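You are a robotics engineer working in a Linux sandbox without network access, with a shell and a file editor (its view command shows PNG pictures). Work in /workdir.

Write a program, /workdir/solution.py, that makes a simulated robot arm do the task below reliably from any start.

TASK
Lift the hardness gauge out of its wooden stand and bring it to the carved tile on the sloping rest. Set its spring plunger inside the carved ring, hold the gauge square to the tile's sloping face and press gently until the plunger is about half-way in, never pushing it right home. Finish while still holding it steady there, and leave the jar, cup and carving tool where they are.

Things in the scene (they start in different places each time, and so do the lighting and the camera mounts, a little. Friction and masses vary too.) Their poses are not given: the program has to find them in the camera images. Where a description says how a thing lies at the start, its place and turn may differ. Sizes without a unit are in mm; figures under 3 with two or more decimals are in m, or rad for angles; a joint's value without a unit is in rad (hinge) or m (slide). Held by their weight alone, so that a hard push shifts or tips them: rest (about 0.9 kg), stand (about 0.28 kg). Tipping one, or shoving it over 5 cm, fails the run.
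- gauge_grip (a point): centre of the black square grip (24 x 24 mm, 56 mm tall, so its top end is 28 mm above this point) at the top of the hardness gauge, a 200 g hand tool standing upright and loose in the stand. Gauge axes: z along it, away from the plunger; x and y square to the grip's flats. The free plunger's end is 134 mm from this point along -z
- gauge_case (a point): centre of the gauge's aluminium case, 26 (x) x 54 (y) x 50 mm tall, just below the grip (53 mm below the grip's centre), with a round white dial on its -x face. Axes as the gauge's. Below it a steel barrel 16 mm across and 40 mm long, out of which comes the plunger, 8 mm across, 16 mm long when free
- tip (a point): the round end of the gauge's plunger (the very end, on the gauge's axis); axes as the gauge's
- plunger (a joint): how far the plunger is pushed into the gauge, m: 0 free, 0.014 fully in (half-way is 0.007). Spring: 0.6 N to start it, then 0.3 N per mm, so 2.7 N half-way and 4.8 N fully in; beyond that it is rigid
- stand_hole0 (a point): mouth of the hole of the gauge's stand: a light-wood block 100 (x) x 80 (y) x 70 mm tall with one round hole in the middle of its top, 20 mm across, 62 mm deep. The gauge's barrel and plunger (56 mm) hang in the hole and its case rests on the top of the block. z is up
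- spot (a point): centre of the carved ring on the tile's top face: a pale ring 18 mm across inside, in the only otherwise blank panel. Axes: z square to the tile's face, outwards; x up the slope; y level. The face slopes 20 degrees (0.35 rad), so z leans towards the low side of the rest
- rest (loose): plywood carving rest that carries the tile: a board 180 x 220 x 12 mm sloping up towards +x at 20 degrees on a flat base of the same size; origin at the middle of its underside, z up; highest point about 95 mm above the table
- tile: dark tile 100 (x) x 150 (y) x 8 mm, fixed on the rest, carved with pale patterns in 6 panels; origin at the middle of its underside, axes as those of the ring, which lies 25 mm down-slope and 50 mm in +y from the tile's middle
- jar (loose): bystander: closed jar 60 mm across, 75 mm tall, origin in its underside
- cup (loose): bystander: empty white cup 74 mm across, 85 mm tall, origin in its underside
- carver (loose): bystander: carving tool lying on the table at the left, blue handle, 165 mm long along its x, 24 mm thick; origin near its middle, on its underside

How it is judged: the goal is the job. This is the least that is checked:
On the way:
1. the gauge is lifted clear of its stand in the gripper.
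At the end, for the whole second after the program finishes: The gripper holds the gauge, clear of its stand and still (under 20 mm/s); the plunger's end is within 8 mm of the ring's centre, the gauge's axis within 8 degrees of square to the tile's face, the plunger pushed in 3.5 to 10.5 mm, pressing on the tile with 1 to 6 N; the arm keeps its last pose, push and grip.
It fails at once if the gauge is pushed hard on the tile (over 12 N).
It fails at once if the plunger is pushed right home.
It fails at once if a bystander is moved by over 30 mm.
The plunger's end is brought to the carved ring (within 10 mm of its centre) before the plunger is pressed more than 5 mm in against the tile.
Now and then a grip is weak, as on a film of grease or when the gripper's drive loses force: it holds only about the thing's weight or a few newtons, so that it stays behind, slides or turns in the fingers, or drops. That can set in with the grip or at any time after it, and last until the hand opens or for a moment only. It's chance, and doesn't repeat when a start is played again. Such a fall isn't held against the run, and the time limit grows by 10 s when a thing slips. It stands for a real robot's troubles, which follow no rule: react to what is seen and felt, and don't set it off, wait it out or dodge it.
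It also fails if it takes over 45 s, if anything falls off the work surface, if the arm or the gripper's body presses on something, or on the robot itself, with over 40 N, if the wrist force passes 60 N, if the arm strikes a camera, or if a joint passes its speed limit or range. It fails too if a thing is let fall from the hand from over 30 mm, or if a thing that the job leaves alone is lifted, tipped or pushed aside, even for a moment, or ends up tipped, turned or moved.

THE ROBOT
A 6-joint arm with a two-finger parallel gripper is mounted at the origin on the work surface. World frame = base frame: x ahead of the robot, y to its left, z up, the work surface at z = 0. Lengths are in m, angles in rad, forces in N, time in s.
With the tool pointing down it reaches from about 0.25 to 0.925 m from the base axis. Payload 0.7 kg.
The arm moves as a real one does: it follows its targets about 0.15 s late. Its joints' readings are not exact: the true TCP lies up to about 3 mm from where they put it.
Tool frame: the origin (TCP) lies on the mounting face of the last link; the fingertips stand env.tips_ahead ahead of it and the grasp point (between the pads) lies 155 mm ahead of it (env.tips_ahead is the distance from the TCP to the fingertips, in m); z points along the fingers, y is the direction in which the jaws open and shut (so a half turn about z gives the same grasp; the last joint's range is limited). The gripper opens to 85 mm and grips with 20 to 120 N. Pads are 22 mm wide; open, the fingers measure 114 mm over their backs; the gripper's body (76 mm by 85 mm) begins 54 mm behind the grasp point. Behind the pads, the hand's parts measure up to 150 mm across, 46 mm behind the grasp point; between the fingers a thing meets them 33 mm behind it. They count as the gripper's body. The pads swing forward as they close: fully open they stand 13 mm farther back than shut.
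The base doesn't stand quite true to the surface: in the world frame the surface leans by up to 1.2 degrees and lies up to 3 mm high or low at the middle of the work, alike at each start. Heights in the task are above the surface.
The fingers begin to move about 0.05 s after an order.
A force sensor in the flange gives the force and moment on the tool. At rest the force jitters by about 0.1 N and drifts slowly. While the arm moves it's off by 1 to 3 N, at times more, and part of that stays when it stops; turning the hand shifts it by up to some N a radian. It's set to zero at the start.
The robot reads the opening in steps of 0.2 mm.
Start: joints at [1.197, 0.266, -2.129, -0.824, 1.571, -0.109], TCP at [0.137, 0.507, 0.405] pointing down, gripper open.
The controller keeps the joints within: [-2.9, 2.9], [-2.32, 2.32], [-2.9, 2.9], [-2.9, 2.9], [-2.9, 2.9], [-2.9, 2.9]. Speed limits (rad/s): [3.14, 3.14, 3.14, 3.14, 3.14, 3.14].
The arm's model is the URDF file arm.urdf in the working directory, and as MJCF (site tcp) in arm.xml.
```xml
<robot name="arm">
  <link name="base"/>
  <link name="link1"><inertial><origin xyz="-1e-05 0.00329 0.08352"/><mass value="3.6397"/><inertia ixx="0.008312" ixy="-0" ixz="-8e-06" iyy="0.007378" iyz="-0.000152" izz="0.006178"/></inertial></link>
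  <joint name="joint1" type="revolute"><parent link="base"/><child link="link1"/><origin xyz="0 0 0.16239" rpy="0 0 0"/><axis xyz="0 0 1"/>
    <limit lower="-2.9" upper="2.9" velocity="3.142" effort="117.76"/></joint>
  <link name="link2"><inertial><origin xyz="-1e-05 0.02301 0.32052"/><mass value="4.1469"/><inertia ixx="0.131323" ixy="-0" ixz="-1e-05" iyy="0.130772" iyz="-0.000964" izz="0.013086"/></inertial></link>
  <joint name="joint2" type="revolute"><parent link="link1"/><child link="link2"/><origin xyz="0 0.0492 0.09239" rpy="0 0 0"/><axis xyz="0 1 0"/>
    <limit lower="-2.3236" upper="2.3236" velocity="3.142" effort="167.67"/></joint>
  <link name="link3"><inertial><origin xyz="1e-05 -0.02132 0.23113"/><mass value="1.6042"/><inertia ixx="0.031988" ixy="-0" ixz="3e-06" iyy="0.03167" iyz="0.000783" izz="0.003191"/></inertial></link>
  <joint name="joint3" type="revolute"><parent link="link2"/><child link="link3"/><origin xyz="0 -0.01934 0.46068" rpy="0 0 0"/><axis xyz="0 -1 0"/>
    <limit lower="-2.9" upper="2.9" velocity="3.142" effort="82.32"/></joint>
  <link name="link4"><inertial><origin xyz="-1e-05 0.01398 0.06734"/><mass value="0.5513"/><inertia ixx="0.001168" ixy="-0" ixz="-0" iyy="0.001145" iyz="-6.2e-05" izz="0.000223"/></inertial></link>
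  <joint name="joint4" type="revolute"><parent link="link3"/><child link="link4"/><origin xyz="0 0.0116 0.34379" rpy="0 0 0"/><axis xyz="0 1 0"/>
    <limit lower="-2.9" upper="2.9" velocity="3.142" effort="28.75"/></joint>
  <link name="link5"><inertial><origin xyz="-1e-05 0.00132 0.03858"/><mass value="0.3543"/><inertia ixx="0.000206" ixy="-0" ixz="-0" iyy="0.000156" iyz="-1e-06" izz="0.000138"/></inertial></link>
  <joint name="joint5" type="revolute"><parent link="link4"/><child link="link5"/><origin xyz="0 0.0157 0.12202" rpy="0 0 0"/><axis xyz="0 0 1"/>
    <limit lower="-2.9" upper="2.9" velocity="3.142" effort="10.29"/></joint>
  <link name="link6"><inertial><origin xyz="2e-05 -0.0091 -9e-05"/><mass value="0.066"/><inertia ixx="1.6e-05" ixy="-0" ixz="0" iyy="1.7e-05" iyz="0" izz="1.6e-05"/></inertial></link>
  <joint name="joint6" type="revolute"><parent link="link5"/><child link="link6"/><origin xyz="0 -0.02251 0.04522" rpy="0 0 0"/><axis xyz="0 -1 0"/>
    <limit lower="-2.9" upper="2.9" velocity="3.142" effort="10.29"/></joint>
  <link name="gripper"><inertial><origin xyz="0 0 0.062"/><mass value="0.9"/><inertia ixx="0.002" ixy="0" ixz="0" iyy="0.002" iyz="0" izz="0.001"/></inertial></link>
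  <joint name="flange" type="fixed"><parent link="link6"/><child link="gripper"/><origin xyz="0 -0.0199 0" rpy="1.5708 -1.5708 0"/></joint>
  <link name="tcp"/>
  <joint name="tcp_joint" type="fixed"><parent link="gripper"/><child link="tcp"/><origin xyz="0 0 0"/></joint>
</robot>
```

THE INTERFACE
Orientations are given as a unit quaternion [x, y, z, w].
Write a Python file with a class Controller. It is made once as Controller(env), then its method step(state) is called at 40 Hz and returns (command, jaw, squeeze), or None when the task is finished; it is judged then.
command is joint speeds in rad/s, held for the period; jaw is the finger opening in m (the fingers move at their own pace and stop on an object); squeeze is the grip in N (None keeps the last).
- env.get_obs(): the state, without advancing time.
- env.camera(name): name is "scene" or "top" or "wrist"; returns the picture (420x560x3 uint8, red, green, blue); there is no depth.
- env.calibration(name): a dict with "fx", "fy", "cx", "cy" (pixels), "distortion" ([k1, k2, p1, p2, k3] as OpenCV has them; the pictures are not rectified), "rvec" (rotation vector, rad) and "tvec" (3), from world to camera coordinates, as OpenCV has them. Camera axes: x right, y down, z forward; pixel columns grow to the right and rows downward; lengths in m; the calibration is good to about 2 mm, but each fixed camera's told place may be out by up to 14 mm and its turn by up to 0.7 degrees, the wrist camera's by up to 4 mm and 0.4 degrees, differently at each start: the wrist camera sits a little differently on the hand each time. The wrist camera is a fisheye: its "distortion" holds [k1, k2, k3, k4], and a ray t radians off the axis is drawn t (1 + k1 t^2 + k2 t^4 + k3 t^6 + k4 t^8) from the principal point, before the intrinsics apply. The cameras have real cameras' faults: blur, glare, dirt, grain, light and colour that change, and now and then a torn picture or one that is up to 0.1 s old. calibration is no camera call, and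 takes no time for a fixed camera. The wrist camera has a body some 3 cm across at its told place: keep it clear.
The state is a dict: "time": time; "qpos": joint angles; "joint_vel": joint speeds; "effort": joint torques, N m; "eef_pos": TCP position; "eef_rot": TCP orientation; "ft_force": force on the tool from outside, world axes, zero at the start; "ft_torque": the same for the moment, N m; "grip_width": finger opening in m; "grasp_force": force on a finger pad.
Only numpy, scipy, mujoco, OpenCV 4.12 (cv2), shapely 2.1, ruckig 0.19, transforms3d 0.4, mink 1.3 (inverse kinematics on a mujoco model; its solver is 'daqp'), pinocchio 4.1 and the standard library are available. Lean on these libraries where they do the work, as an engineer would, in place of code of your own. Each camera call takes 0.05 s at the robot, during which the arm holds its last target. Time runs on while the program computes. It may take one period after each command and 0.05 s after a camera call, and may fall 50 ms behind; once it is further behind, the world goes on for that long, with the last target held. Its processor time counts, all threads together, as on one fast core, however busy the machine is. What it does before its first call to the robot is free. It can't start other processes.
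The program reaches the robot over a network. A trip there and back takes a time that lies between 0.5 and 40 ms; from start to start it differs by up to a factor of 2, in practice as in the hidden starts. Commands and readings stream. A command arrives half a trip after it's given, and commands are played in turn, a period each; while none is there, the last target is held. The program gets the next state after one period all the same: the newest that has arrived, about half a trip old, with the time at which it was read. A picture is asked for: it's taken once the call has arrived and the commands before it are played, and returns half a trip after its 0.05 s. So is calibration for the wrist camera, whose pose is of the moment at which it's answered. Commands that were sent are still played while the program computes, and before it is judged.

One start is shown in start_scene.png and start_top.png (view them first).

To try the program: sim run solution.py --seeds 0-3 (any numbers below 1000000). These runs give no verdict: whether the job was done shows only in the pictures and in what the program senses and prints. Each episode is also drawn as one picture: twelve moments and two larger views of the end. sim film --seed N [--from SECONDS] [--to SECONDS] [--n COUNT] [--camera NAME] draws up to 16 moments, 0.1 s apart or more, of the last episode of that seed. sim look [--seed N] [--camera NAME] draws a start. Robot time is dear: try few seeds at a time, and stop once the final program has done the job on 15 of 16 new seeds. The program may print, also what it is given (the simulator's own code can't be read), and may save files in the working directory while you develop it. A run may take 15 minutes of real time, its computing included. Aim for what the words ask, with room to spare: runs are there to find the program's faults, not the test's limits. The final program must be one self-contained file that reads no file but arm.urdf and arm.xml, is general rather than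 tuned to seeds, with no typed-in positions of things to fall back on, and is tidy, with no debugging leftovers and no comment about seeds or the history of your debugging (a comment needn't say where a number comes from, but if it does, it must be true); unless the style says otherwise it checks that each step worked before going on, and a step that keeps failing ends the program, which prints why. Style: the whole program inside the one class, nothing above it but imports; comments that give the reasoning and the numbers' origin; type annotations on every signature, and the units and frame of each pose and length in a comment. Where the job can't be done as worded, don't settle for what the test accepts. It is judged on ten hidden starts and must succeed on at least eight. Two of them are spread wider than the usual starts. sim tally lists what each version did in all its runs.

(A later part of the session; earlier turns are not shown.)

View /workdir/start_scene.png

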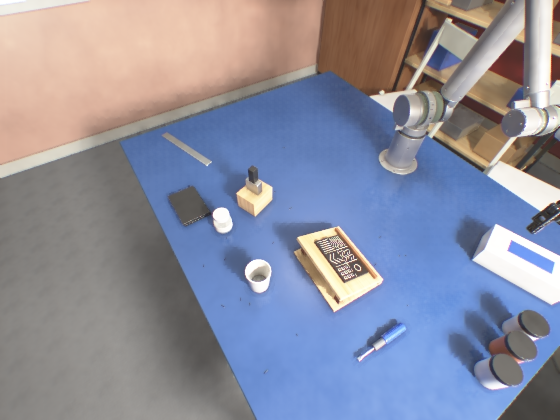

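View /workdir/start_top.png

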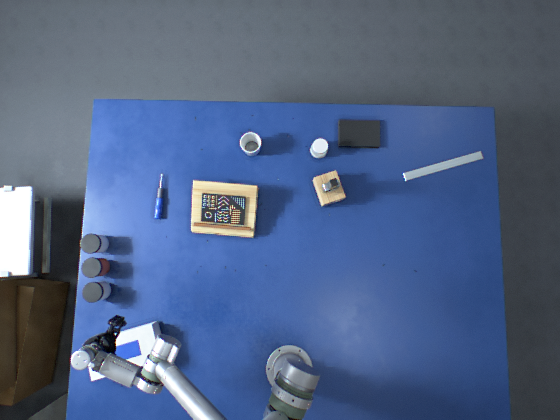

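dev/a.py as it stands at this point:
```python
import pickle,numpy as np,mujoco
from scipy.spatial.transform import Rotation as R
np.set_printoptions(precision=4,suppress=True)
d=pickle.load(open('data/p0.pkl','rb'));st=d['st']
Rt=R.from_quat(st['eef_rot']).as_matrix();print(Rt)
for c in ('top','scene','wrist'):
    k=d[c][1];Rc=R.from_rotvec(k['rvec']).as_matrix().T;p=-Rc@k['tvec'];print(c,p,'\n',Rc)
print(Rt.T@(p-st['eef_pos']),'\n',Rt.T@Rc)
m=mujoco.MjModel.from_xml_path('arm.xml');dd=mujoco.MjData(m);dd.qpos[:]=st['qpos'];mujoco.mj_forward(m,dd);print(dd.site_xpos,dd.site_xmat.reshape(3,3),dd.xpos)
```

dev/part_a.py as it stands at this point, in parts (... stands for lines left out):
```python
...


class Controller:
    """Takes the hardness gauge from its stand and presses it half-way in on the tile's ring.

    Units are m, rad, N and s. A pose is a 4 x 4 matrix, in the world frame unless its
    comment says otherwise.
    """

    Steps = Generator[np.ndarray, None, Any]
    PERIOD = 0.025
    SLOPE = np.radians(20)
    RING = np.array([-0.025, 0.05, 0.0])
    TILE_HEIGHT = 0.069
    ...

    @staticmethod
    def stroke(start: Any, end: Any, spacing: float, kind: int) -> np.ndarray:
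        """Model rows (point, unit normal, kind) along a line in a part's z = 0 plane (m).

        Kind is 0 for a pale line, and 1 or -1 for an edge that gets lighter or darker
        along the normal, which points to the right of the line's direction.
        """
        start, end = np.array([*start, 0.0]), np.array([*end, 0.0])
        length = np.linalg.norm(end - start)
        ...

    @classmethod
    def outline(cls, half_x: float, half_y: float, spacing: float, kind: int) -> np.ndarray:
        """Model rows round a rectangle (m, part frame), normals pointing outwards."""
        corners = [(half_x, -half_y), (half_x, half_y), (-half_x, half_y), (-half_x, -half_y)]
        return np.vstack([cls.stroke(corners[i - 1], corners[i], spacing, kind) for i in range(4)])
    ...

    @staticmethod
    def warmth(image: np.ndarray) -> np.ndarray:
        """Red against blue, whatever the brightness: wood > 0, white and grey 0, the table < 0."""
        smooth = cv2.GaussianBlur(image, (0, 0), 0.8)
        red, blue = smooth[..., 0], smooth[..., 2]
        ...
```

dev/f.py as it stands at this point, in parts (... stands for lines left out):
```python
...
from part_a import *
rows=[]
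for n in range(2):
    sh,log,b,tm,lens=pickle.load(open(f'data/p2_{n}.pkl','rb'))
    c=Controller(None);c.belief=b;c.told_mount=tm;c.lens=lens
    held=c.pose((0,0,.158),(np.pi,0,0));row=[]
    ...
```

```bash
cd /workdir; cat > solution.py <<'E'
from collections.abc import Callable, Generator, Iterator
from itertools import product
from types import SimpleNamespace
from typing import Any

import cv2
import mink
import mujoco
import numpy as np
import ruckig
from scipy.optimize import least_squares
from scipy.spatial.transform import Rotation


class Controller:
    """Takes the hardness gauge from its stand and presses it half-way in on the tile's ring.

    The fixed cameras say roughly where the rest and the stand are. The wrist camera then
    measures both, and its own seat on the hand, by fitting their outlines. It also watches
    the gauge in the fingers, and the force sensor sets the depth of the press.

    Units are m, rad, N and s unless stated. A pose is a 4 x 4 matrix, in the world frame
    unless its comment says otherwise. The gauge frame has its origin at the grip's centre.
    """

    # A piece of the job: yields one joint target (rad) per period and may return a result.
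    Steps = Generator[np.ndarray, None, Any]

    PERIOD = 0.025  # s, 40 Hz
    JOINT_RANGE = np.array([2.87, 2.29, 2.87, 2.87, 2.87, 2.87])  # rad, 0.03 inside the limits
    JOINT_SPEED = np.array([1.4, 1.4, 1.4, 1.4, 1.4, 2.4])  # rad/s, for the empty hand; limit 3.14
    JOINT_ACCEL = np.array([3.5, 3.5, 3.5, 3.5, 3.5, 9.0])  # rad/s^2

    # Sizes from the task's description.
    SLOPE = np.radians(20)
    RING = np.array([-0.025, 0.05, 0.0])  # m, tile frame
    TILE_HEIGHT = 0.07  # m, middle of the tile's face above the table, from the rest's sizes
    STAND_HEIGHT = 0.07  # m, above the table
    GRIP_ABOVE_STAND = 0.078  # m, the case (50 mm) and half the grip
    GRIP_HALF = 0.028  # m, half the grip's height
    TIP = np.array([0.0, 0.0, -0.134])  # m, gauge frame, plunger free
    GRASP_AHEAD = 0.155  # m, grasp point along tool z
    SPRING = 300.0  # N/m
    HALF_WAY = 0.007  # m of plunger travel
    HALF_WAY_FORCE = 2.7  # N

    # Grip and case as (low corner, high corner), m, gauge frame. Their edges are bevelled
    # and show up to 1 mm inside the stated sizes.
    GAUGE_BOXES = np.array([[(-0.011, -0.011, -0.028), (0.011, 0.011, 0.0273)],
                            [(-0.0123, -0.0263, -0.0773), (0.0123, 0.0263, -0.0287)]])
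    # The fingers shut on the grip, likewise, m, tool frame.
    FINGER_BOXES = np.array([[(-0.013, 0.0115, 0.0), (0.013, 0.045, 0.174)],
                             [(-0.013, -0.045, 0.0), (0.013, -0.0115, 0.174)]])

    GRASP_HIGH = 0.003  # m above the grip's centre: keeps its top 8 mm from the palm
    SQUEEZE = 80.0  # N
    OPEN = 0.085  # m

    # How far each fitted quantity may be from its prior (m for places, rad for angles).
    SPREADS = {
        "tile": [0.02, 0.02, 0.01, 0.1],  # x, y, z, yaw of the middle of the tile's face
        "stand": [0.02, 0.02, 0.01, 0.1],  # x, y, z, yaw of the mouth of the hole
        "seat": [0.001, 0.001, 0.3],  # x, y, twist of the gauge, stand frame; the hole has 2 mm of play
        "lean": [0.015, 0.015],  # the table's, about x and y; up to 1.2 degrees
        "mount": [0.003] * 3 + [0.005] * 3,  # wrist camera from its told pose; up to 4 mm, 0.4 degrees
    }

    def __init__(self, env: Any) -> None:
        self.env = env
        model = mujoco.MjModel.from_xml_path("arm.xml")
        model.jnt_limited[:] = 0  # solved freely, then wrapped and checked in joints_for
        self.arm = mink.Configuration(model)
        self.goal = mink.FrameTask("tcp", "site", 1.0, 1.0, lm_damping=1e-6)
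        self.models = {
            "tile": self.tile_model(),
            "stand": self.outline(0.05, 0.04, 0.008, -1),
            "grip": self.outline(0.012, 0.012, 0.003, 1),
        }
        self.belief = {key: np.zeros(len(spread)) for key, spread in self.SPREADS.items()}
        self.tile_sights: list[SimpleNamespace] = []
        self.held = np.eye(4)  # the gauge's pose in the tool frame, once gripped
        self.jaw, self.squeeze = self.OPEN, self.SQUEEZE

        self.state = env.get_obs()
        self.target = np.array(self.state["qpos"])
        self.lens = env.calibration("wrist")
        # The wrist camera's told pose in the tool frame.
        self.told_mount = np.linalg.inv(self.pose(self.lens["tvec"], self.lens["rvec"]) @ self.tool_at(self.target))
        self.job = self.run()

    def step(self, state: dict) -> tuple[np.ndarray, float, float] | None:
        """Joint speeds (rad/s), opening (m) and squeeze (N) for one period; None at the end."""
        self.state = state
        try:
            target = next(self.job)
        except StopIteration:
            return None
        except RuntimeError as reason:
            print(f"Stopped at {state['time']:.1f} s: {reason}")
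            return None
        speeds, self.target = (target - self.target) / self.PERIOD, target
        return speeds, self.jaw, self.squeeze

    # ------------------------------------------------------------------ the job

    def run(self) -> Steps:
        """Measure the tile while the hand is empty, then fetch the gauge and press it."""
        rests, stands = self.survey([(self.picture(name, 2), self.env.calibration(name)) for name in ("top", "scene")])
        yield from self.find_tile(rests)
        yield from self.find_stand(stands)
        yield from self.take_from_stand()
        if not (yield from self.press_on_ring()):
            raise RuntimeError("the gauge was dropped")

    def find_tile(self, guesses: list[np.ndarray]) -> Steps:
        """Confirm one of the guesses (x, y in m, yaw) and fit the tile and the camera's mount."""
        # From above the rest's outline looks the same after a half turn, so both are tried.
        for (x, y, yaw), flip in product(guesses, (0, np.pi)):
            self.belief["tile"] = np.array([x, y, self.TILE_HEIGHT, yaw + flip])
            self.tile_sights, misses = [], 0
            # Turning the hand about its axis between pictures separates the camera's offset
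            # from the tile's place. From 0.32 m the fingertips pass above the gauge's top.
            for spin in np.radians([-90, 60, -15, 100, -60]):
                tool = self.facing(self.ring(), 0.32, spin)
                if not self.reachable(tool):
                    continue
                yield from self.swing(tool)
                sight = SimpleNamespace(view=(yield from self.look()), part="tile")
                before = self.belief["tile"]
                if self.tile_sights:
                    self.search(sight, [0.0], 0.015, 0.0012)
                else:
                    self.search(sight, np.radians(np.arange(-14, 15, 2)), 0.05, 0.0012)
                self.refine([sight], ["tile"], (3, 2))
                if sight.agreement > 0.6:
                    self.tile_sights.append(sight)
                else:
                    self.belief["tile"], misses = before, misses + 1
                if len(self.tile_sights) == 2:
                    self.adjust(self.tile_sights, ["tile", "lean", "mount"])
                    self.refine(self.tile_sights, ["tile", "lean", "mount"], (2,))
                    return
                if misses == 2 and not self.tile_sights:
                    break
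        raise RuntimeError("no tile with a ring found within reach")

    def find_stand(self, guesses: list[np.ndarray]) -> Steps:
        """Confirm that one of the guesses (x, y in m, yaw) is the stand with the gauge in it."""
        # Glare depends on where the camera is, so a second round looks from 60 mm aside.
        for aside, (x, y, yaw) in product((0.0, 0.06), guesses):
            self.belief["stand"] = np.array([x, y, self.STAND_HEIGHT, yaw])
            self.belief["seat"] = np.zeros(3)
            tool = self.camera_over(self.place_of("stand") @ self.pose((0, aside, 0)), 0.33)
            if not self.reachable(tool):
                continue
            yield from self.swing(tool)
            view = yield from self.look()
            match = self.search(SimpleNamespace(view=view, part="stand"), np.radians(np.arange(-90, 90, 6)), 0.05, 0.002)
            match += self.search(SimpleNamespace(view=view, part="grip"), np.radians(np.arange(-45, 45, 7.5)), 0.008, 0.001)
            if match > 1.0:
                # Either way round is the same grasp; take the one with the last joint near its middle.
                x, y, _, yaw = self.belief["stand"]
                self.belief["stand"][3] -= np.pi * np.round((yaw - np.arctan2(y, x)) / np.pi)
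                return
        raise RuntimeError("no stand with the gauge in it found within reach")

    def measure_gauge(self) -> Steps:
        """Fit the standing gauge from two places, ending over it; True if the fit is good."""
        # Straight above it, the grip's top is a clean dark square.
        yield from self.swing(self.camera_over(self.place_of("stand"), 0.295))
        view = yield from self.look()
        sights = [SimpleNamespace(view=view, part=part) for part in ("stand", "grip")]
        self.belief["seat"] = np.zeros(3)
        self.search(sights[0], np.radians(np.arange(-12, 13, 3)), 0.015, 0.0015)
        self.search(sights[1], np.radians(np.arange(-45, 45, 5)), 0.008, 0.0008)
        self.refine(sights, ["stand", "seat"], (3, 2))
        if sights[1].agreement < 0.6:
            return False
        # The move to the start of the grasp is the baseline that gives the height.
        yield from self.swing(self.facing(self.place_of("grip"), 0.19))
        view = yield from self.look()
        sights += [SimpleNamespace(view=view, part=part) for part in ("stand", "grip")]
        self.refine(sights, ["stand", "seat"], (4, 2))
        self.refine(sights + self.tile_sights, list(self.SPREADS), (2,))
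        return sights[1].agreement > 0.6 and max(sights[2].agreement, sights[3].agreement) > 0.4

    def take_from_stand(self) -> Steps:
        """Grip the gauge from above and lift it clear, starting afresh whenever it slips."""
        for _ in range(4):
            if not (yield from self.measure_gauge()):
                print("The gauge's outline did not fit; looking again.")
                continue
            gauge = self.place_of("grip") @ self.pose((0, 0, -self.GRIP_HALF))
            grasp = self.facing(gauge, self.GRASP_AHEAD + self.GRASP_HIGH)
            self.held = np.linalg.inv(grasp) @ gauge
            self.jaw, self.squeeze = 0.055, self.SQUEEZE
            if not (yield from self.slide(grasp, 0.08, stop=self.force_guard(10.0))):
                print("The hand met something on its way down; measuring again.")
            elif (yield from self.grip()) and (yield from self.lift(grasp)):
                return
            yield from self.release()
            tool = self.tool_at(self.target)
            tool[2, 3] = max(tool[2, 3], grasp[2, 3] + 0.065)  # fingertips above the grip's top
            yield from self.slide(tool, 0.15)
        raise RuntimeError("the gauge could not be lifted from its stand")

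    def grip(self) -> Steps:
        """Close on the grip, opening and closing again if the pads feel weak; True if firm."""
        for _ in range(3):
            self.jaw = 0.0
            yield from self.hold(0.7)
            if not self.has_gauge():
                print("The fingers did not close on the grip.")
                return False
            if not self.grip_is_weak():
                return True
            print("The grip is weak; gripping again.")
            yield from self.release()
        return False

    def release(self) -> Steps:
        """Open the fingers 15 mm clear of each side of the grip."""
        self.jaw = 0.055
        yield from self.hold(0.5)

    def lift(self, grasp: np.ndarray) -> Steps:
        """Draw the gauge out from the hand pose `grasp`. If it slips, put it back and return False."""
        gripped = self.held
        # The first check comes while the barrel is still in the hole, where a fall is harmless.
        # At the second the tip is 135 mm above the table, 40 mm over the rest's top edge.
        for height in (0.025, 0.12):
            yield from self.slide(grasp @ self.pose((0, 0, -height)), 0.15, stop=self.grip_is_weak)
            if self.has_gauge():
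                self.track((yield from self.look()))
            if not self.has_gauge():
                print("The gauge slipped out of the fingers over its stand.")
                return False
            slid = self.held[2, 3] - gripped[2, 3]
            if slid > 0.006 or self.grip_is_weak():
                print(f"Weak grip ({self.state['grasp_force']:.0f} N, slid {slid * 1000:.0f} mm); setting the gauge back.")
                # It is let go with the case 6 mm above the block, guided by the hole.
                risen = (np.linalg.inv(self.tool_at(self.target)) @ grasp)[2, 3]
                back = grasp @ self.pose((0, 0, -min(max(slid, 0) + 0.006, risen)))
                yield from self.slide(back, 0.06, stop=self.force_guard(6.0))
                yield from self.settle()
                return False
        return True

    def press_on_ring(self) -> Steps:
        """Carry the gauge to the ring and press. True when done, False if the gauge is lost."""
        spin = self.press_spin()
        # 70 mm keeps the tip above the rest's top edge on the way in.
        yield from self.slide(self.tip_over(0.07, spin), 0.3, stop=self.gauge_is_lost)
        for _ in range(4):
            # Each stop measures ring and gauge in one picture, so the arm's and the camera's
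            # errors cancel and a slip in the fingers is taken up.
            if not (yield from self.aim()):
                return False
            clear = yield from self.slide(self.tip_over(0.03, spin), 0.08, stop=self.force_guard(3.0))
            # Slow enough to stop within the plunger's travel, should the gauge have slid out.
            clear = clear and (yield from self.slide(self.tip_over(0.008, spin), 0.025, stop=self.force_guard(1.5)))
            if clear:
                if not (yield from self.aim()):
                    return False
                yield from self.slide(self.tip_over(0.006, spin), 0.03)
                force = yield from self.press()
                if not (yield from self.aim()):
                    return False
                if self.pressed_well(force):
                    return True
            print("The press did not check out; backing off to aim again.")
            yield from self.slide(self.tool_at(self.target) @ self.held @ self.pose((0, 0, 0.025)) @ np.linalg.inv(self.held), 0.06)
        raise RuntimeError("the plunger could not be set half-way in on the ring")

    def press_spin(self) -> float:
        """The gauge's turn about the tile's normal (rad) for the press.

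        With the jaws opening along the slope, the pads' faces carry the tilted gauge's
        weight, which then does not try to turn it between them.
        """
        for spin in np.radians([-90, 90, -60, 60, 0]):
            if all(self.reachable(self.tip_over(height, spin), spare=0.1) for height in (0.07, -0.01)):
                return spin
        raise RuntimeError("the ring cannot be reached square to the tile")

    def aim(self) -> Steps:
        """Measure the gauge in the fingers and the tile beyond it; False if the gauge is gone."""
        if self.gauge_is_lost():
            return False
        view = yield from self.look()
        self.track(view)
        sight = SimpleNamespace(view=view, part="tile", gauge=view.tool @ self.held)
        before = self.belief["tile"]
        self.refine([sight], ["tile"], (3, 2))
        if sight.agreement < 0.6:
            self.belief["tile"] = before
        return self.has_gauge()

    def press(self) -> Steps:
        """Push along the tile's normal until the spring gives its half-way force; return the force."""
        normal = self.ring()[:3, 2]
        yield from self.settle()
        # The sensor's zero shifts with every fast move or turn but hardly at a creep, so it
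        # is taken here, just above the tile.
        zero = yield from self.mean_force(0.4)
        recent = [0.0] * 3

        def nearly_there() -> bool:
            """At 6 mm/s the arm's lag adds about 0.4 N after the stop."""
            recent.append((self.state["ft_force"] - zero) @ normal)
            return np.mean(recent[-3:]) > self.HALF_WAY_FORCE - 0.6 or self.gauge_is_lost()

        # 6 mm of gap, 7 mm of plunger and 7 mm for the error in the measured height.
        yield from self.slide(self.pose(-0.02 * normal) @ self.tool_at(self.target), 0.006, stop=nearly_there)
        for attempt in range(4):
            yield from self.settle()
            force = ((yield from self.mean_force(0.3)) - zero) @ normal
            short = (self.HALF_WAY_FORCE - force) / self.SPRING
            if abs(short) < 0.0008 or force < 0.5 or attempt == 3:
                break
            yield from self.slide(self.pose(-np.clip(short, -0.004, 0.003) * normal) @ self.tool_at(self.target), 0.006)
        return force

    def pressed_well(self, force: float) -> bool:
        """Whether the felt force (N) and the last picture both say that the job is done."""
        gauge = np.linalg.inv(self.ring()) @ self.tool_at(self.state["qpos"]) @ self.held  # ring frame
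        tip = self.apply(gauge, self.TIP)
        off, tilt = np.hypot(*tip[:2]), np.degrees(np.arccos(min(gauge[2, 2], 1.0)))
        print(f"Pressing with {force:.2f} N; by the camera {-tip[2] * 1000:.1f} mm in, "
              f"{off * 1000:.1f} mm from the ring's centre, {tilt:.1f} degrees from square.")
        # The camera's depth is only good to a few mm; it guards against a false force reading.
        return abs(force - self.HALF_WAY_FORCE) < 0.45 and abs(tip[2] + self.HALF_WAY) < 0.007 and off < 0.004 and tilt < 4

    # ------------------------------------------------------------------ touch

    def has_gauge(self) -> bool:
        """Whether the opening is about the grip's 24 mm."""
        return 0.02 < self.state["grip_width"] < 0.03

    def gauge_is_lost(self) -> bool:
        """Whether the fingers have shut past the grip's width."""
        return self.state["grip_width"] < 0.02

    def grip_is_weak(self) -> bool:
        """Whether the pads press with under half the ordered squeeze."""
        return self.state["grasp_force"] < 0.5 * self.squeeze

    def force_guard(self, limit: float) -> Callable[[], bool]:
        """A test for the upward force having grown by `limit` (N) from now, over three readings."""
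        readings = [self.state["ft_force"][2]] * 3

        def tripped() -> bool:
            """The zero is the mean of the first readings, before the arm has followed its target."""
            readings.append(self.state["ft_force"][2])
            return np.mean(readings[-3:]) - np.mean(readings[2:9]) > limit

        return tripped

    def mean_force(self, duration: float) -> Steps:
        """Hold still for a time (s) and return the mean force (N, world axes)."""
        readings = []
        for target in self.hold(duration):
            yield target
            readings.append(self.state["ft_force"])
        return np.mean(readings, 0)

    # ------------------------------------------------------------------ motion

    def tool_at(self, joints: np.ndarray) -> np.ndarray:
        """The TCP's pose at the given joint angles (rad)."""
        self.arm.update(joints)
        return self.arm.get_transform_frame_to_world("tcp", "site").as_matrix()

    def solve(self, tool: np.ndarray) -> np.ndarray | None:
        """Joint angles (rad) near the present ones for a TCP pose, limits aside; None if none."""
        self.arm.update(self.target)
        self.goal.set_target(mink.SE3.from_matrix(tool))
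        for _ in range(60):
            move = mink.solve_ik(self.arm, [self.goal], 1.0, "daqp", damping=1e-6, limits=[])
            size = np.abs(move).max()
            # Steps of at most 0.3 rad keep the elbow and the wrist on their present sides.
            self.arm.integrate_inplace(move * 0.3 / max(size, 0.3), 1.0)
            if size < 1e-4:
                found = np.abs(self.goal.compute_error(self.arm)).max() < 1e-3
                return (self.arm.q + np.pi) % (2 * np.pi) - np.pi if found else None
        return None

    def reachable(self, tool: np.ndarray, spare: float = 0.0) -> bool:
        """Whether a TCP pose is within the joints' ranges, with `spare` (rad) left at the last."""
        joints = self.solve(tool)
        return joints is not None and bool(np.all(np.abs(joints) + spare * np.eye(6)[5] < self.JOINT_RANGE))

    def joints_for(self, tool: np.ndarray) -> np.ndarray:
        """Joint angles (rad) for a TCP pose that the job cannot do without."""
        joints = self.solve(tool)
        if joints is None or np.any(np.abs(joints) > self.JOINT_RANGE):
            raise RuntimeError(f"the hand cannot reach {np.round(tool[:3, 3], 3)}")
        return joints

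    def progress(self, speed: float, accel: float) -> Iterator[float]:
        """A jerk-limited run from 0 to 1, one value a period, within a speed (1/s) and acceleration."""
        request = ruckig.InputParameter(1)
        request.current_position, request.target_position = [0.0], [1.0]
        request.max_velocity, request.max_acceleration, request.max_jerk = [speed], [accel], [8 * accel]
        path = ruckig.Trajectory(1)
        ruckig.Ruckig(1).calculate(request, path)
        for k in range(1, int(path.duration / self.PERIOD) + 2):
            yield path.at_time(min(k * self.PERIOD, path.duration))[0][0]

    def swing(self, tool: np.ndarray) -> Steps:
        """Move the empty hand to a TCP pose along a straight line in joint space."""
        start, change = self.target, self.joints_for(tool) - self.target
        size = np.maximum(np.abs(change), 1e-3)
        for share in self.progress(np.min(self.JOINT_SPEED / size), np.min(self.JOINT_ACCEL / size)):
            yield start + share * change

    def slide(self, tool: np.ndarray, speed: float, stop: Callable[[], bool] | None = None) -> Steps:
        """Move the grasp point straight to where the TCP pose `tool` puts it, at a speed (m/s).

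        Returns False if `stop` ended the move early. The hand turns as it would on a move in
        joint space, so that the last joint takes the way round that its range allows.
        """
        start, change = self.target, self.joints_for(tool) - self.target
        grasp_point = np.array([0, 0, self.GRASP_AHEAD])
        first, last = self.apply(self.tool_at(start), grasp_point), self.apply(tool, grasp_point)
        # A radian at a joint counts as 0.2 m, which keeps the joints under 1.5 rad/s at 0.3 m/s.
        length = max(np.linalg.norm(last - first), 0.2 * np.abs(change).max(), 1e-4)
        # 0.5 m/s^2 adds only a twentieth to the load on the grip.
        for share in self.progress(speed / length, 0.5 / length):
            if stop and stop():
                return False
            waypoint = self.tool_at(start + share * change)
            waypoint[:3, 3] += first + share * (last - first) - self.apply(waypoint, grasp_point)
            joints = self.joints_for(waypoint)
            if np.abs(joints - self.target).max() > 2.8 * self.PERIOD:
                raise RuntimeError("the straight move would be too fast for a joint")
            yield joints
        return True

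    def hold(self, duration: float) -> Steps:
        """Keep the present target for a time (s)."""
        for _ in range(round(duration / self.PERIOD)):
            yield self.target

    def settle(self) -> Steps:
        """Wait until the arm, which follows 0.15 s late, has come to rest (at most 1.2 s)."""
        yield from self.hold(0.2)
        for _ in range(40):
            if np.abs(self.state["joint_vel"]).max() < 0.008:
                return
            yield self.target

    # ------------------------------------------------------------------ geometry

    @staticmethod
    def pose(place: Any = (0, 0, 0), turn: Any = (0, 0, 0)) -> np.ndarray:
        """Pose from a place (m) and a rotation vector (rad), in the frame that they are given in."""
        out = np.eye(4)
        out[:3, :3] = cv2.Rodrigues(np.array(turn, float))[0]
        out[:3, 3] = place
        return out

    @staticmethod
    def apply(pose: np.ndarray, points: np.ndarray) -> np.ndarray:
        """Points (..., 3; m) given in a pose's own frame, expressed in its parent frame."""
        return points @ pose[:3, :3].T + pose[:3, 3]

    def place_of(self, part: str, belief: dict | None = None) -> np.ndarray:
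        """Pose of the middle of a part's top face: "tile", "stand" or "grip" (in the stand)."""
        belief = belief or self.belief
        *place, yaw = belief["stand" if part == "grip" else part]
        base = self.pose(place, (*belief["lean"], 0)) @ self.pose(turn=(0, 0, yaw))
        if part == "tile":
            return base @ self.pose(turn=(0, -self.SLOPE, 0))
        if part == "grip":
            x, y, twist = belief["seat"]
            return base @ self.pose((x, y, self.GRIP_ABOVE_STAND + self.GRIP_HALF), (0, 0, twist))
        return base

    def ring(self) -> np.ndarray:
        """Pose of the ring's centre: z out of the tile, x up the slope."""
        return self.place_of("tile") @ self.pose(self.RING)

    def facing(self, face: np.ndarray, height: float, spin: float = 0.0) -> np.ndarray:
        """TCP pose `height` (m) out along the z of the pose `face`, pointing at it, turned by `spin`."""
        return face @ self.pose((0, 0, height), (0, 0, spin)) @ self.pose(turn=(np.pi, 0, 0))

    def camera_over(self, face: np.ndarray, height: float) -> np.ndarray:
        """As `facing`, but with the wrist camera on the face's axis in place of the TCP."""
        return self.facing(face, height) @ self.pose(-self.told_mount[:3, 3] * [1, 1, 0])

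    def tip_over(self, height: float, spin: float) -> np.ndarray:
        """TCP pose that holds the gauge square, its free tip `height` (m) out from the ring's centre."""
        return self.ring() @ self.pose([0, 0, height] - self.TIP, (0, 0, spin)) @ np.linalg.inv(self.held)

    @staticmethod
    def hidden(eye: np.ndarray, points: np.ndarray, boxes: np.ndarray, margin: float) -> np.ndarray:
        """Which points lie behind boxes, grown by `margin`, as seen from `eye` (all m, one frame)."""
        rays = (points - eye + 1e-9)[:, None]
        low, high = (boxes[:, 0] - margin - eye) / rays, (boxes[:, 1] + margin - eye) / rays
        enter, leave = np.minimum(low, high).max(-1), np.maximum(low, high).min(-1)
        return ((enter < leave) & (enter < 1) & (leave > 0)).any(-1)

    # ------------------------------------------------------------------ cameras

    def picture(self, name: str, count: int) -> np.ndarray:
        """The median of several pictures, which takes out grain and a torn or stale one."""
        return np.median([self.env.camera(name) for _ in range(count)], 0).astype(np.float32)

    def look(self) -> Steps:
        """Come to rest and return a view: the wrist picture and the TCP pose it was taken from."""
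        yield from self.settle()
        colour = self.picture("wrist", 3)
        self.state = self.env.get_obs()
        grey = colour.mean(2)
        # Red is the last channel in which glare turns the blue table as white as the stand.
        channels = {"tile": grey, "grip": grey, "stand": colour[..., 0].copy()}
        return SimpleNamespace(tool=self.tool_at(self.state["qpos"]), colour=colour, channels=channels)

    def to_camera(self, tool: np.ndarray, belief: dict | None = None) -> np.ndarray:
        """The transform from the world to the wrist camera, with the TCP at the pose `tool`."""
        mount = (belief or self.belief)["mount"]
        return np.linalg.inv(tool @ self.told_mount @ self.pose(mount[:3], mount[3:]))

    @staticmethod
    def project(lens: dict, points: np.ndarray) -> np.ndarray:
        """Pixels (..., 2) of points (..., 3; m, camera frame); four coefficients mean a fisheye."""
        matrix = np.array([[lens["fx"], 0, lens["cx"]], [0, lens["fy"], lens["cy"]], [0, 0, 1]])
        distortion = np.array(lens["distortion"], float)
        if len(distortion) == 4:
            flat = (points[..., :2] / points[..., 2:]).reshape(1, -1, 2)
            pixels = cv2.fisheye.distortPoints(flat, matrix, distortion)
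        else:
            pixels = cv2.projectPoints(points.reshape(-1, 3), np.zeros(3), np.zeros(3), matrix, distortion)[0]
        return pixels.reshape(*points.shape[:-1], 2)

    @staticmethod
    def sample(image: np.ndarray, pixels: np.ndarray) -> np.ndarray:
        """The image's values at a two-dimensional array of pixel positions."""
        return cv2.remap(image, pixels.astype(np.float32), None, cv2.INTER_LINEAR, borderMode=cv2.BORDER_REPLICATE)

    @staticmethod
    def grid(half_x: float, half_y: float, cell: float) -> np.ndarray:
        """Points (m) covering a rectangle about the origin in z = 0; the first index runs along x."""
        nx, ny = round(half_x / cell), round(half_y / cell)
        x, y = np.mgrid[-nx:nx + 1, -ny:ny + 1] * cell
        return np.dstack([x, y, np.zeros_like(x)])

    # ------------------------------------------------------------------ rough places, from the fixed cameras

    @staticmethod
    def warmth(image: np.ndarray) -> np.ndarray:
        """Red against blue, whatever the brightness: wood > 0, white and grey 0, the table < 0."""
        smooth = cv2.GaussianBlur(image, (0, 0), 0.8)
        red, blue = smooth[..., 0], smooth[..., 2]
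        return np.clip((red - blue) / (red + blue + 20), -0.15, 0.15)

    def block_score(self, plan: np.ndarray, cell: float, half_x: float, half_y: float, yaw: float) -> np.ndarray:
        """For each cell (m) of a plan: how much warmer a rectangle (m) there is than its surround."""
        band = 0.02  # m, inside and outside each side
        reach = np.hypot(half_x + band, half_y + band)
        sides = []
        for quarter, (out, along) in enumerate([(half_x, half_y), (half_y, half_x)] * 2):
            local = self.apply(self.pose(turn=(0, 0, -yaw - quarter * np.pi / 2)), self.grid(reach, reach, cell))
            strip = (np.abs(local[..., 0] - out) < band) & (np.abs(local[..., 1]) < along)
            inner, outer = strip & (local[..., 0] < out), strip & (local[..., 0] >= out)
            sides.append(cv2.filter2D(plan, -1, inner / inner.sum() - outer / outer.sum(), borderType=cv2.BORDER_REPLICATE))
        # The weakest side counts extra, so that the table's edge or a ruler scores little.
        return np.mean(sides, 0) + np.min(sides, 0)

    def survey(self, pictures: list[tuple[np.ndarray, dict]]) -> tuple[list[np.ndarray], list[np.ndarray]]:
        """Likely (x, y in m, yaw) of the rest and of the stand, best first, from top and scene pictures."""
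        cell = 0.007  # m, two pixels of the top camera
        # A plan of all that is in reach ahead of the robot, at about the height of the two blocks.
        points = self.grid(0.45, 0.7, cell) + [0.5, 0, 0.055]
        radius = np.hypot(points[..., 0], points[..., 1])
        free = (radius > 0.25) & (radius < 0.9)
        top, scene = (self.sample(self.warmth(image), self.project(lens, self.apply(self.pose(lens["tvec"], lens["rvec"]), points)))
                      for image, lens in pictures)
        plan = 0.65 * top + 0.35 * scene  # the slanting view is less exact but has other glare
        yaws = np.radians(np.arange(-90, 90, 10))

        def peaks(half_x: float, half_y: float, allowed: np.ndarray, count: int) -> list[np.ndarray]:
            """The best separate places for a block of these half sizes (m)."""
            scores = np.array([self.block_score(plan, cell, half_x, half_y, yaw) for yaw in yaws])
            found = []
            for _ in range(count):
                k, i, j = np.unravel_index(np.argmax(np.where(allowed, scores, -1)), scores.shape)
                found.append(np.array([*points[i, j, :2], yaws[k]]))
                allowed = allowed & (np.linalg.norm(points - points[i, j], axis=-1) > 2 * half_y)
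            return found

        rests = peaks(0.088, 0.11, free, 2)
        off_the_rest = np.linalg.norm(points[..., :2] - rests[0][:2], axis=-1) > 0.11
        return rests, peaks(0.05, 0.04, free & off_the_rest, 3)

    # ------------------------------------------------------------------ flat outlines, in the wrist camera

    @staticmethod
    def stroke(start: Any, end: Any, spacing: float, kind: int) -> np.ndarray:
        """Model rows (point, unit normal, kind) along a line in a part's z = 0 plane (m).

        Kind is 0 for a pale line, and 1 or -1 for an edge that gets lighter or darker along
        the normal, which points to the right of the line's direction.
        """
        start, end = np.array([*start, 0.0]), np.array([*end, 0.0])
        length = np.linalg.norm(end - start)
        normal = np.cross(end - start, [0, 0, 1]) / length
        return np.array([[*point, *normal, kind] for point in np.linspace(start, end, round(length / spacing) + 1)[1:-1]])

    @classmethod
    def outline(cls, half_x: float, half_y: float, spacing: float, kind: int) -> np.ndarray:
        """Model rows round a rectangle (m, part frame), normals pointing outwards."""
        corners = [(half_x, -half_y), (half_x, half_y), (-half_x, half_y), (-half_x, -half_y)]
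        return np.vstack([cls.stroke(corners[i - 1], corners[i], spacing, kind) for i in range(4)])

    @classmethod
    def tile_model(cls) -> np.ndarray:
        """The ring, the tile's rim and the lines between its six 50 mm panels (m, tile frame)."""
        angles = np.linspace(0, 2 * np.pi, 24, endpoint=False)
        spokes = np.c_[np.cos(angles), np.sin(angles), 0 * angles]
        # The middle of the ring's line is 1 mm outside its 9 mm inner radius.
        rows = [np.c_[cls.RING + 0.01 * spokes, spokes, 0 * angles], cls.outline(0.05, 0.075, 0.01, 1)]
        rows += [cls.stroke((0, y), (0, y + 0.05), 0.006, 0) for y in (-0.075, -0.025, 0.025)]
        rows += [cls.stroke((x, y), (x + 0.05, y), 0.006, 0) for x in (-0.05, 0) for y in (-0.025, 0.025)]
        return np.vstack(rows)

    def scan(self, sight: SimpleNamespace, pose: np.ndarray, span: float, cell: float) -> tuple[float, np.ndarray]:
        """Shift a part over its own plane, up to `span` from `pose` in steps of `cell` (m).

        Returns the best match, from 0 to 1, and the place (m, world frame) at which it lies.
        """
        model = self.models[sight.part]
        points = self.grid(*(np.abs(model[:, :2]).max(0) + span + 4 * cell), cell)
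        pixels = self.project(self.lens, self.apply(self.to_camera(sight.view.tool) @ pose, points))
        plan = cv2.GaussianBlur(self.sample(sight.view.channels[sight.part], pixels), (0, 0), 0.8)
        n = round(span / cell)

        def window(point: np.ndarray) -> np.ndarray:
            """The plan's values at a model point (m, part frame) for every shift."""
            i, j = round(point[0] / cell) + plan.shape[0] // 2, round(point[1] / cell) + plan.shape[1] // 2
            return plan[i - n:i + n + 1, j - n:j + n + 1]

        total = np.zeros((2 * n + 1, 2 * n + 1), np.float32)
        for point, normal, kind in zip(model[:, :3], model[:, 3:6] * cell, model[:, 6].tolist()):
            if kind:
                contrast = kind * (window(point + 1.5 * normal) - window(point - 1.5 * normal))
            else:
                contrast = window(point) - np.maximum(window(point + 2 * normal), window(point - 2 * normal))
            # Levels off above 12 grey levels, so that many faint marks outvote a few strong ones.
            total += contrast / (np.abs(contrast) + 12)
        i, j = np.unravel_index(np.argmax(total), total.shape)
        return total[i, j] / len(model), self.apply(pose, np.array([i - n, j - n, 0]) * cell)

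    def search(self, sight: SimpleNamespace, turns: Any, span: float, cell: float) -> float:
        """Move the belief about a part to its best `scan` over the turns (rad); return the match."""
        key = "seat" if sight.part == "grip" else sight.part
        eye = np.linalg.inv(self.to_camera(sight.view.tool))[:3, 3]
        start, best = self.belief[key], -1.0
        for turn in turns:
            values = np.r_[start[:-1], start[-1] + turn]
            match, place = self.scan(sight, self.place_of(sight.part, {**self.belief, key: values}), span, cell)
            if match > best:
                if sight.part == "grip":
                    values[:2] = self.apply(np.linalg.inv(self.place_of("stand")), place)[:2]
                else:
                    # A shift along a slope changes the height; go back along the ray to the known one.
                    values[:3] = eye + (place - eye) * (start[2] - eye[2]) / (place[2] - eye[2])
                best, self.belief[key] = match, values
        return best

    def trace(self, sight: SimpleNamespace, reach: float) -> None:
        """Find the part's visible model rows within `reach` (pixels) of where they are expected."""
        model, place = self.models[sight.part], self.place_of(sight.part)
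        to_camera = self.to_camera(sight.view.tool) @ place
        eye = np.linalg.inv(to_camera)[:3, 3]  # m, part frame
        # Where a side face shows, it and the top can look alike and the edge is not to be trusted.
        usable = (model[:, 6] == 0) | (np.sum((eye - model[:, :3]) * model[:, 3:6], 1) < 0.08 * eye[2])
        if hasattr(sight, "gauge"):
            to_gauge = np.linalg.inv(sight.gauge) @ place
            barrel = [[(-0.008, -0.008, self.TIP[2]), (0.008, 0.008, -0.078)]]  # m, gauge frame
            usable &= ~self.hidden(self.apply(to_gauge, eye), self.apply(to_gauge, model[:, :3]),
                                   np.vstack([self.GAUGE_BOXES, barrel]), 0.002)
        points, normals, kinds = model[usable, :3], model[usable, 3:6], model[usable, 6:]
        pixels, ahead, outside = (self.project(self.lens, self.apply(to_camera, points + 1e-4 * nudge))
                                  for nudge in (0, np.cross(normals, [0, 0, 1]), normals))
        along = (ahead - pixels) / np.linalg.norm(ahead - pixels, axis=1, keepdims=True)
        across = along[:, ::-1] * [1, -1]
        across *= np.sign(np.sum(across * (outside - pixels), 1, keepdims=True))
        # Brightness across each mark in quarter pixels, averaged over four pixels along it.
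        offsets = np.arange(-4 * reach - 8, 4 * reach + 9) / 4
        lines = pixels[:, None] + offsets[:, None] * across[:, None]
        profile = np.mean([self.sample(sight.view.channels[sight.part], lines + shift * along[:, None])
                           for shift in (-1.5, -0.5, 0.5, 1.5)], 0)
        profile = cv2.GaussianBlur(profile, (9, 1), 2)
        edge = kinds * (profile[:, 12:-4] - profile[:, 4:-12])
        line = profile[:, 8:-8] - (profile[:, 16:] + profile[:, :-16]) / 2
        response = np.where(kinds == 0, line, edge)
        peak = response.argmax(1)
        found = (peak > 0) & (peak < response.shape[1] - 1) & (response.max(1) > 6)
        sight.points, sight.across, sight.is_edge = points[found], across[found], kinds[found, 0] != 0
        sight.pixels = (pixels + offsets[8:-8][peak][:, None] * across)[found]
        sight.sought = len(points)

    def misfit(self, sight: SimpleNamespace, belief: dict, swell: float) -> np.ndarray:
        """Distance (pixels) of each traced mark from its model point; `swell` is the edges' bloom."""
        if not len(sight.points):
            return np.zeros(0)
        to_camera = self.to_camera(sight.view.tool, belief) @ self.place_of(sight.part, belief)
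        drawn = self.project(self.lens, self.apply(to_camera, sight.points))
        return np.sum((sight.pixels - drawn) * sight.across, 1) - swell * sight.is_edge

    def adjust(self, sights: list[SimpleNamespace], keys: list[str]) -> None:
        """Fit the named beliefs to the traced marks, and note what share of each sight agrees."""
        spread = np.concatenate([self.SPREADS[key] for key in keys])
        start = np.concatenate([self.belief[key] for key in keys])
        # Places are held loosely to where they were, small offsets to zero.
        prior = np.concatenate([self.belief[key] * (key not in ("seat", "lean", "mount")) for key in keys])
        cuts, count = np.cumsum([len(self.SPREADS[key]) for key in keys])[:-1], len(spread)

        def unpack(x: np.ndarray) -> dict:
            """The unknowns are the beliefs in units of their spreads, then a swell for each sight."""
            return {**self.belief, **dict(zip(keys, np.split(prior + x[:count] * spread, cuts)))}

        def residuals(x: np.ndarray) -> np.ndarray:
            """Cauchy's loss at half a pixel on the marks, plain squares on the priors."""
            belief = unpack(x)
            errors = np.concatenate([self.misfit(sight, belief, swell) for sight, swell in zip(sights, x[count:])])
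            return np.r_[0.5 * np.sign(errors) * np.sqrt(np.log1p((errors / 0.5) ** 2)), x[:count], x[count:] / 0.5]

        x = least_squares(residuals, np.r_[(start - prior) / spread, np.zeros(len(sights))], ftol=1e-3, max_nfev=20).x
        self.belief = unpack(x)
        for sight, swell in zip(sights, x[count:]):
            sight.agreement = np.sum(np.abs(self.misfit(sight, self.belief, swell)) < 0.8) / sight.sought

    def refine(self, sights: list[SimpleNamespace], keys: list[str], reaches: tuple[int, ...]) -> None:
        """Trace and adjust once for each reach (pixels)."""
        for reach in reaches:
            for sight in sights:
                self.trace(sight, reach)
            self.adjust(sights, keys)

    # ------------------------------------------------------------------ the gauge in the fingers

    def gauge_edges(self, eye: np.ndarray) -> np.ndarray:
        """The gauge's edges that show from `eye`, as short pieces of four points (m, gauge frame)."""
        lines = []
        for box, axis, (i, j) in product(self.GAUGE_BOXES, range(3), product((0, 1), repeat=2)):
            ends = box.copy()
            ends[:, axis - 1], ends[:, axis - 2] = box[i, axis - 1], box[j, axis - 2]
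            lines.append(ends)
        towards = np.r_[eye[:2], 0] / np.hypot(*eye[:2])
        sideways = np.cross([0, 0, 1], towards)
        for side, (radius, top, bottom) in product((-1, 1), [(0.008, -0.078, -0.118), (0.004, -0.118, -0.13)]):
            lines.append(side * radius * sideways + [(0, 0, top), (0, 0, bottom)])
        rim = [0.0075 * (np.cos(a) * towards + np.sin(a) * sideways) + (0, 0, -0.118) for a in (-1.2, -0.4, 0.4, 1.2)]
        lines += zip(rim[:-1], rim[1:])
        pieces = []
        for start, end in lines:
            count = max(1, round(np.linalg.norm(end - start) / 0.012))
            pieces.append(np.linspace(start, end, 4 * count + 2)[1:-1].reshape(count, 4, 3))
        pieces = np.vstack(pieces)
        barrel = [[(-0.006, -0.006, -0.117), (0.006, 0.006, -0.078)]]  # a box inside it
        behind = self.hidden(eye, pieces.reshape(-1, 3), np.vstack([self.GAUGE_BOXES, barrel]), -0.0002)
        return pieces[~behind.reshape(-1, 4).any(1)]

    def edge_match(self, view: SimpleNamespace, pieces: np.ndarray, poses: np.ndarray) -> np.ndarray:
        """How well the pieces lie on edges of the picture (0 to 1) for each pose (camera frame).

        The case mirrors its surroundings, so an edge of any colour and either sign counts.
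        """
        smooth = cv2.GaussianBlur(view.colour, (0, 0), 0.7)
        points = pieces.reshape(-1, 3) @ poses[:, :3, :3].transpose(0, 2, 1) + poses[:, None, :3, 3]
        pixels = self.project(self.lens, points.astype(np.float32)).reshape(len(poses), -1, 4, 2)
        along = pixels[:, :, 3] - pixels[:, :, 0]
        along /= np.linalg.norm(along, axis=-1, keepdims=True) + 1e-6
        slope_x, slope_y = (sum(self.sample(slope, pixels[:, :, k]) for k in range(4)) / 4
                            for slope in (cv2.Sobel(smooth, -1, 1, 0, scale=1 / 8), cv2.Sobel(smooth, -1, 0, 1, scale=1 / 8)))
        strength = np.linalg.norm(slope_x * along[..., 1:] - slope_y * along[..., :1], axis=-1)
        return np.mean(strength / (strength + 10), 1)

    def track(self, view: SimpleNamespace) -> None:
        """Update the gauge's pose in the hand. Between flat pads it can only slide and swing."""
        to_camera = self.to_camera(np.eye(4))
        eye = np.linalg.inv(to_camera)[:3, 3]  # m, tool frame
        pieces = self.gauge_edges(self.apply(np.linalg.inv(self.held), eye))
        covered = self.hidden(eye, self.apply(self.held, pieces.reshape(-1, 3)), self.FINGER_BOXES, 0.001)
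        pieces = pieces[~covered.reshape(-1, 4).any(1)]

        def moved(moves: np.ndarray) -> np.ndarray:
            """Gauge poses (tool frame) after moves of x, z (m, gauge axes) and a swing about y (rad)."""
            poses = np.tile(np.eye(4), (len(moves), 1, 1))
            poses[:, :3, :3] = Rotation.from_rotvec(moves[:, 2:] * [0, 1, 0]).as_matrix()
            poses[:, [0, 2], 3] = moves[:, :2]
            return self.held @ poses

        def best_of(moves: np.ndarray) -> np.ndarray:
            """A move must earn its size with a better match, so a poor picture changes little."""
            cost = 0.01 * np.log1p((moves / [0.0015, 0.004, 0.03]) ** 2).sum(1)
            return moves[np.argmax(self.edge_match(view, pieces, to_camera @ moved(moves)) - cost)]

        # Steps of about a pixel, over all that leaves the grip between the pads; then finer.
        steps = np.array([0.001, 0.002, 0.0175])
        move = best_of(np.array(list(product(range(-4, 5), range(-19, 4), range(-12, 13)))) * steps)
        move = best_of(move + np.array(list(product(range(-4, 5), repeat=3))) * steps / 4)
        self.held = moved(move[None])[0]
E
cat > dev/t2.py <<'E'
import sys,pickle,time;sys.path.insert(0,'.')
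from solution import *
np.set_printoptions(precision=1,suppress=True);cv2.setNumThreads(1)
rows=[]
for n in range(3):
    sh,log,b,tm,lens=pickle.load(open(f'data/p2_{n}.pkl','rb'))
    c=Controller.__new__(Controller);c.belief=b;c.told_mount=tm;c.lens=lens;row=[]
    for s in sh[-6:]:
        h0=c.held=c.pose((0,0,.158),(np.pi,0,0))
        t=time.process_time();v=SimpleNamespace(colour=s[2].astype(np.float32));c.track(v);t=time.process_time()-t
        P=c.gauge_edges(c.apply(np.linalg.inv(c.to_camera(np.eye(4))@c.held),np.zeros(3)))
        print(n,s[0],(c.held[:3,3]-h0[:3,3])*1000,np.degrees(c.held[0,2]).round(1),c.apply(c.held,c.TIP)*1000,c.edge_match(v,P,(c.to_camera(np.eye(4))@c.held)[None])*100,round(t,2))
        im=cv2.resize((255*(s[2][190:310,245:340,::-1]/255)**.6).astype(np.uint8),None,fx=3,fy=3,interpolation=cv2.INTER_CUBIC)
        for u in c.project(lens,c.apply(c.to_camera(np.eye(4))@c.held,P.reshape(-1,3))): cv2.circle(im,tuple(np.round((u-[245,190]+.5)*3-.5).astype(int)),1,(0,0,255),-1)
        row.append(im)
    rows.append(np.hstack(row))
cv2.imwrite('m.png',np.vstack(rows))
E
OMP_NUM_THREADS=1 python dev/t2.py
```

View /workdir/m.png

```text
0 closed [-0.5  0.   1. ] 0.3 [ -1.1   0.  293. ] [61.] 0.06
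0 lift [-0.2  0.   0. ] 0.5 [ -1.4   0.  292. ] [60.9] 0.05
0 lift [-0.2 -0.  -2. ] 0.3 [ -0.8   0.  290. ] [62.5] 0.05
0 above [-1.  -0.  -0.5] -0.3 [ -0.4   0.  291.5] [62.1] 0.05
0 hover [-0.5 -0.  -1.5] 0.0 [ -0.5   0.  290.5] [67.1] 0.05
0 pressed [-0.8 -0.  -1. ] -0.3 [ -0.2   0.  291. ] [68.] 0.05
1 closed [-0.8 -0.  -1. ] -0.3 [ -0.2   0.  291. ] [43.7] 0.05
1 lift [-0.8 -0.  -1. ] -0.3 [ -0.2   0.  291. ] [36.3] 0.05
1 lift [-0.8 -0.  -1. ] -0.3 [ -0.2   0.  291. ] [50.7] 0.05
1 above [-0.5 -0.  -2.5] 0.0 [ -0.5   0.  289.5] [66.7] 0.05
1 hover [-1. -0. -2.] 0.0 [ -1.   0. 290.] [64.4] 0.05
1 pressed [-1.  -0.  -1.5] -0.5 [  0.2   0.  290.5] [63.8] 0.05
2 closed [-0.5  0.   0.5] 0.5 [ -1.7   0.  292.5] [61.6] 0.05
2 lift [ 0.5  0.  18. ] 0.3 [ -0.1   0.  310. ] [63.7] 0.05
2 lift [ 0.2  0.  40. ] -1.0 [  2.6   0.  332. ] [52.4] 0.05
2 above [ 0.5  0.  39. ] -8.2 [ 19.8   0.  329.6] [47.2] 0.05
2 hover [-1.5  0.  26. ] 5.0 [-13.2   0.  317.5] [51.3] 0.05
2 pressed [-0.2  0.   4.5] 6.0 [-14.3   0.  295.8] [53.8] 0.05
```

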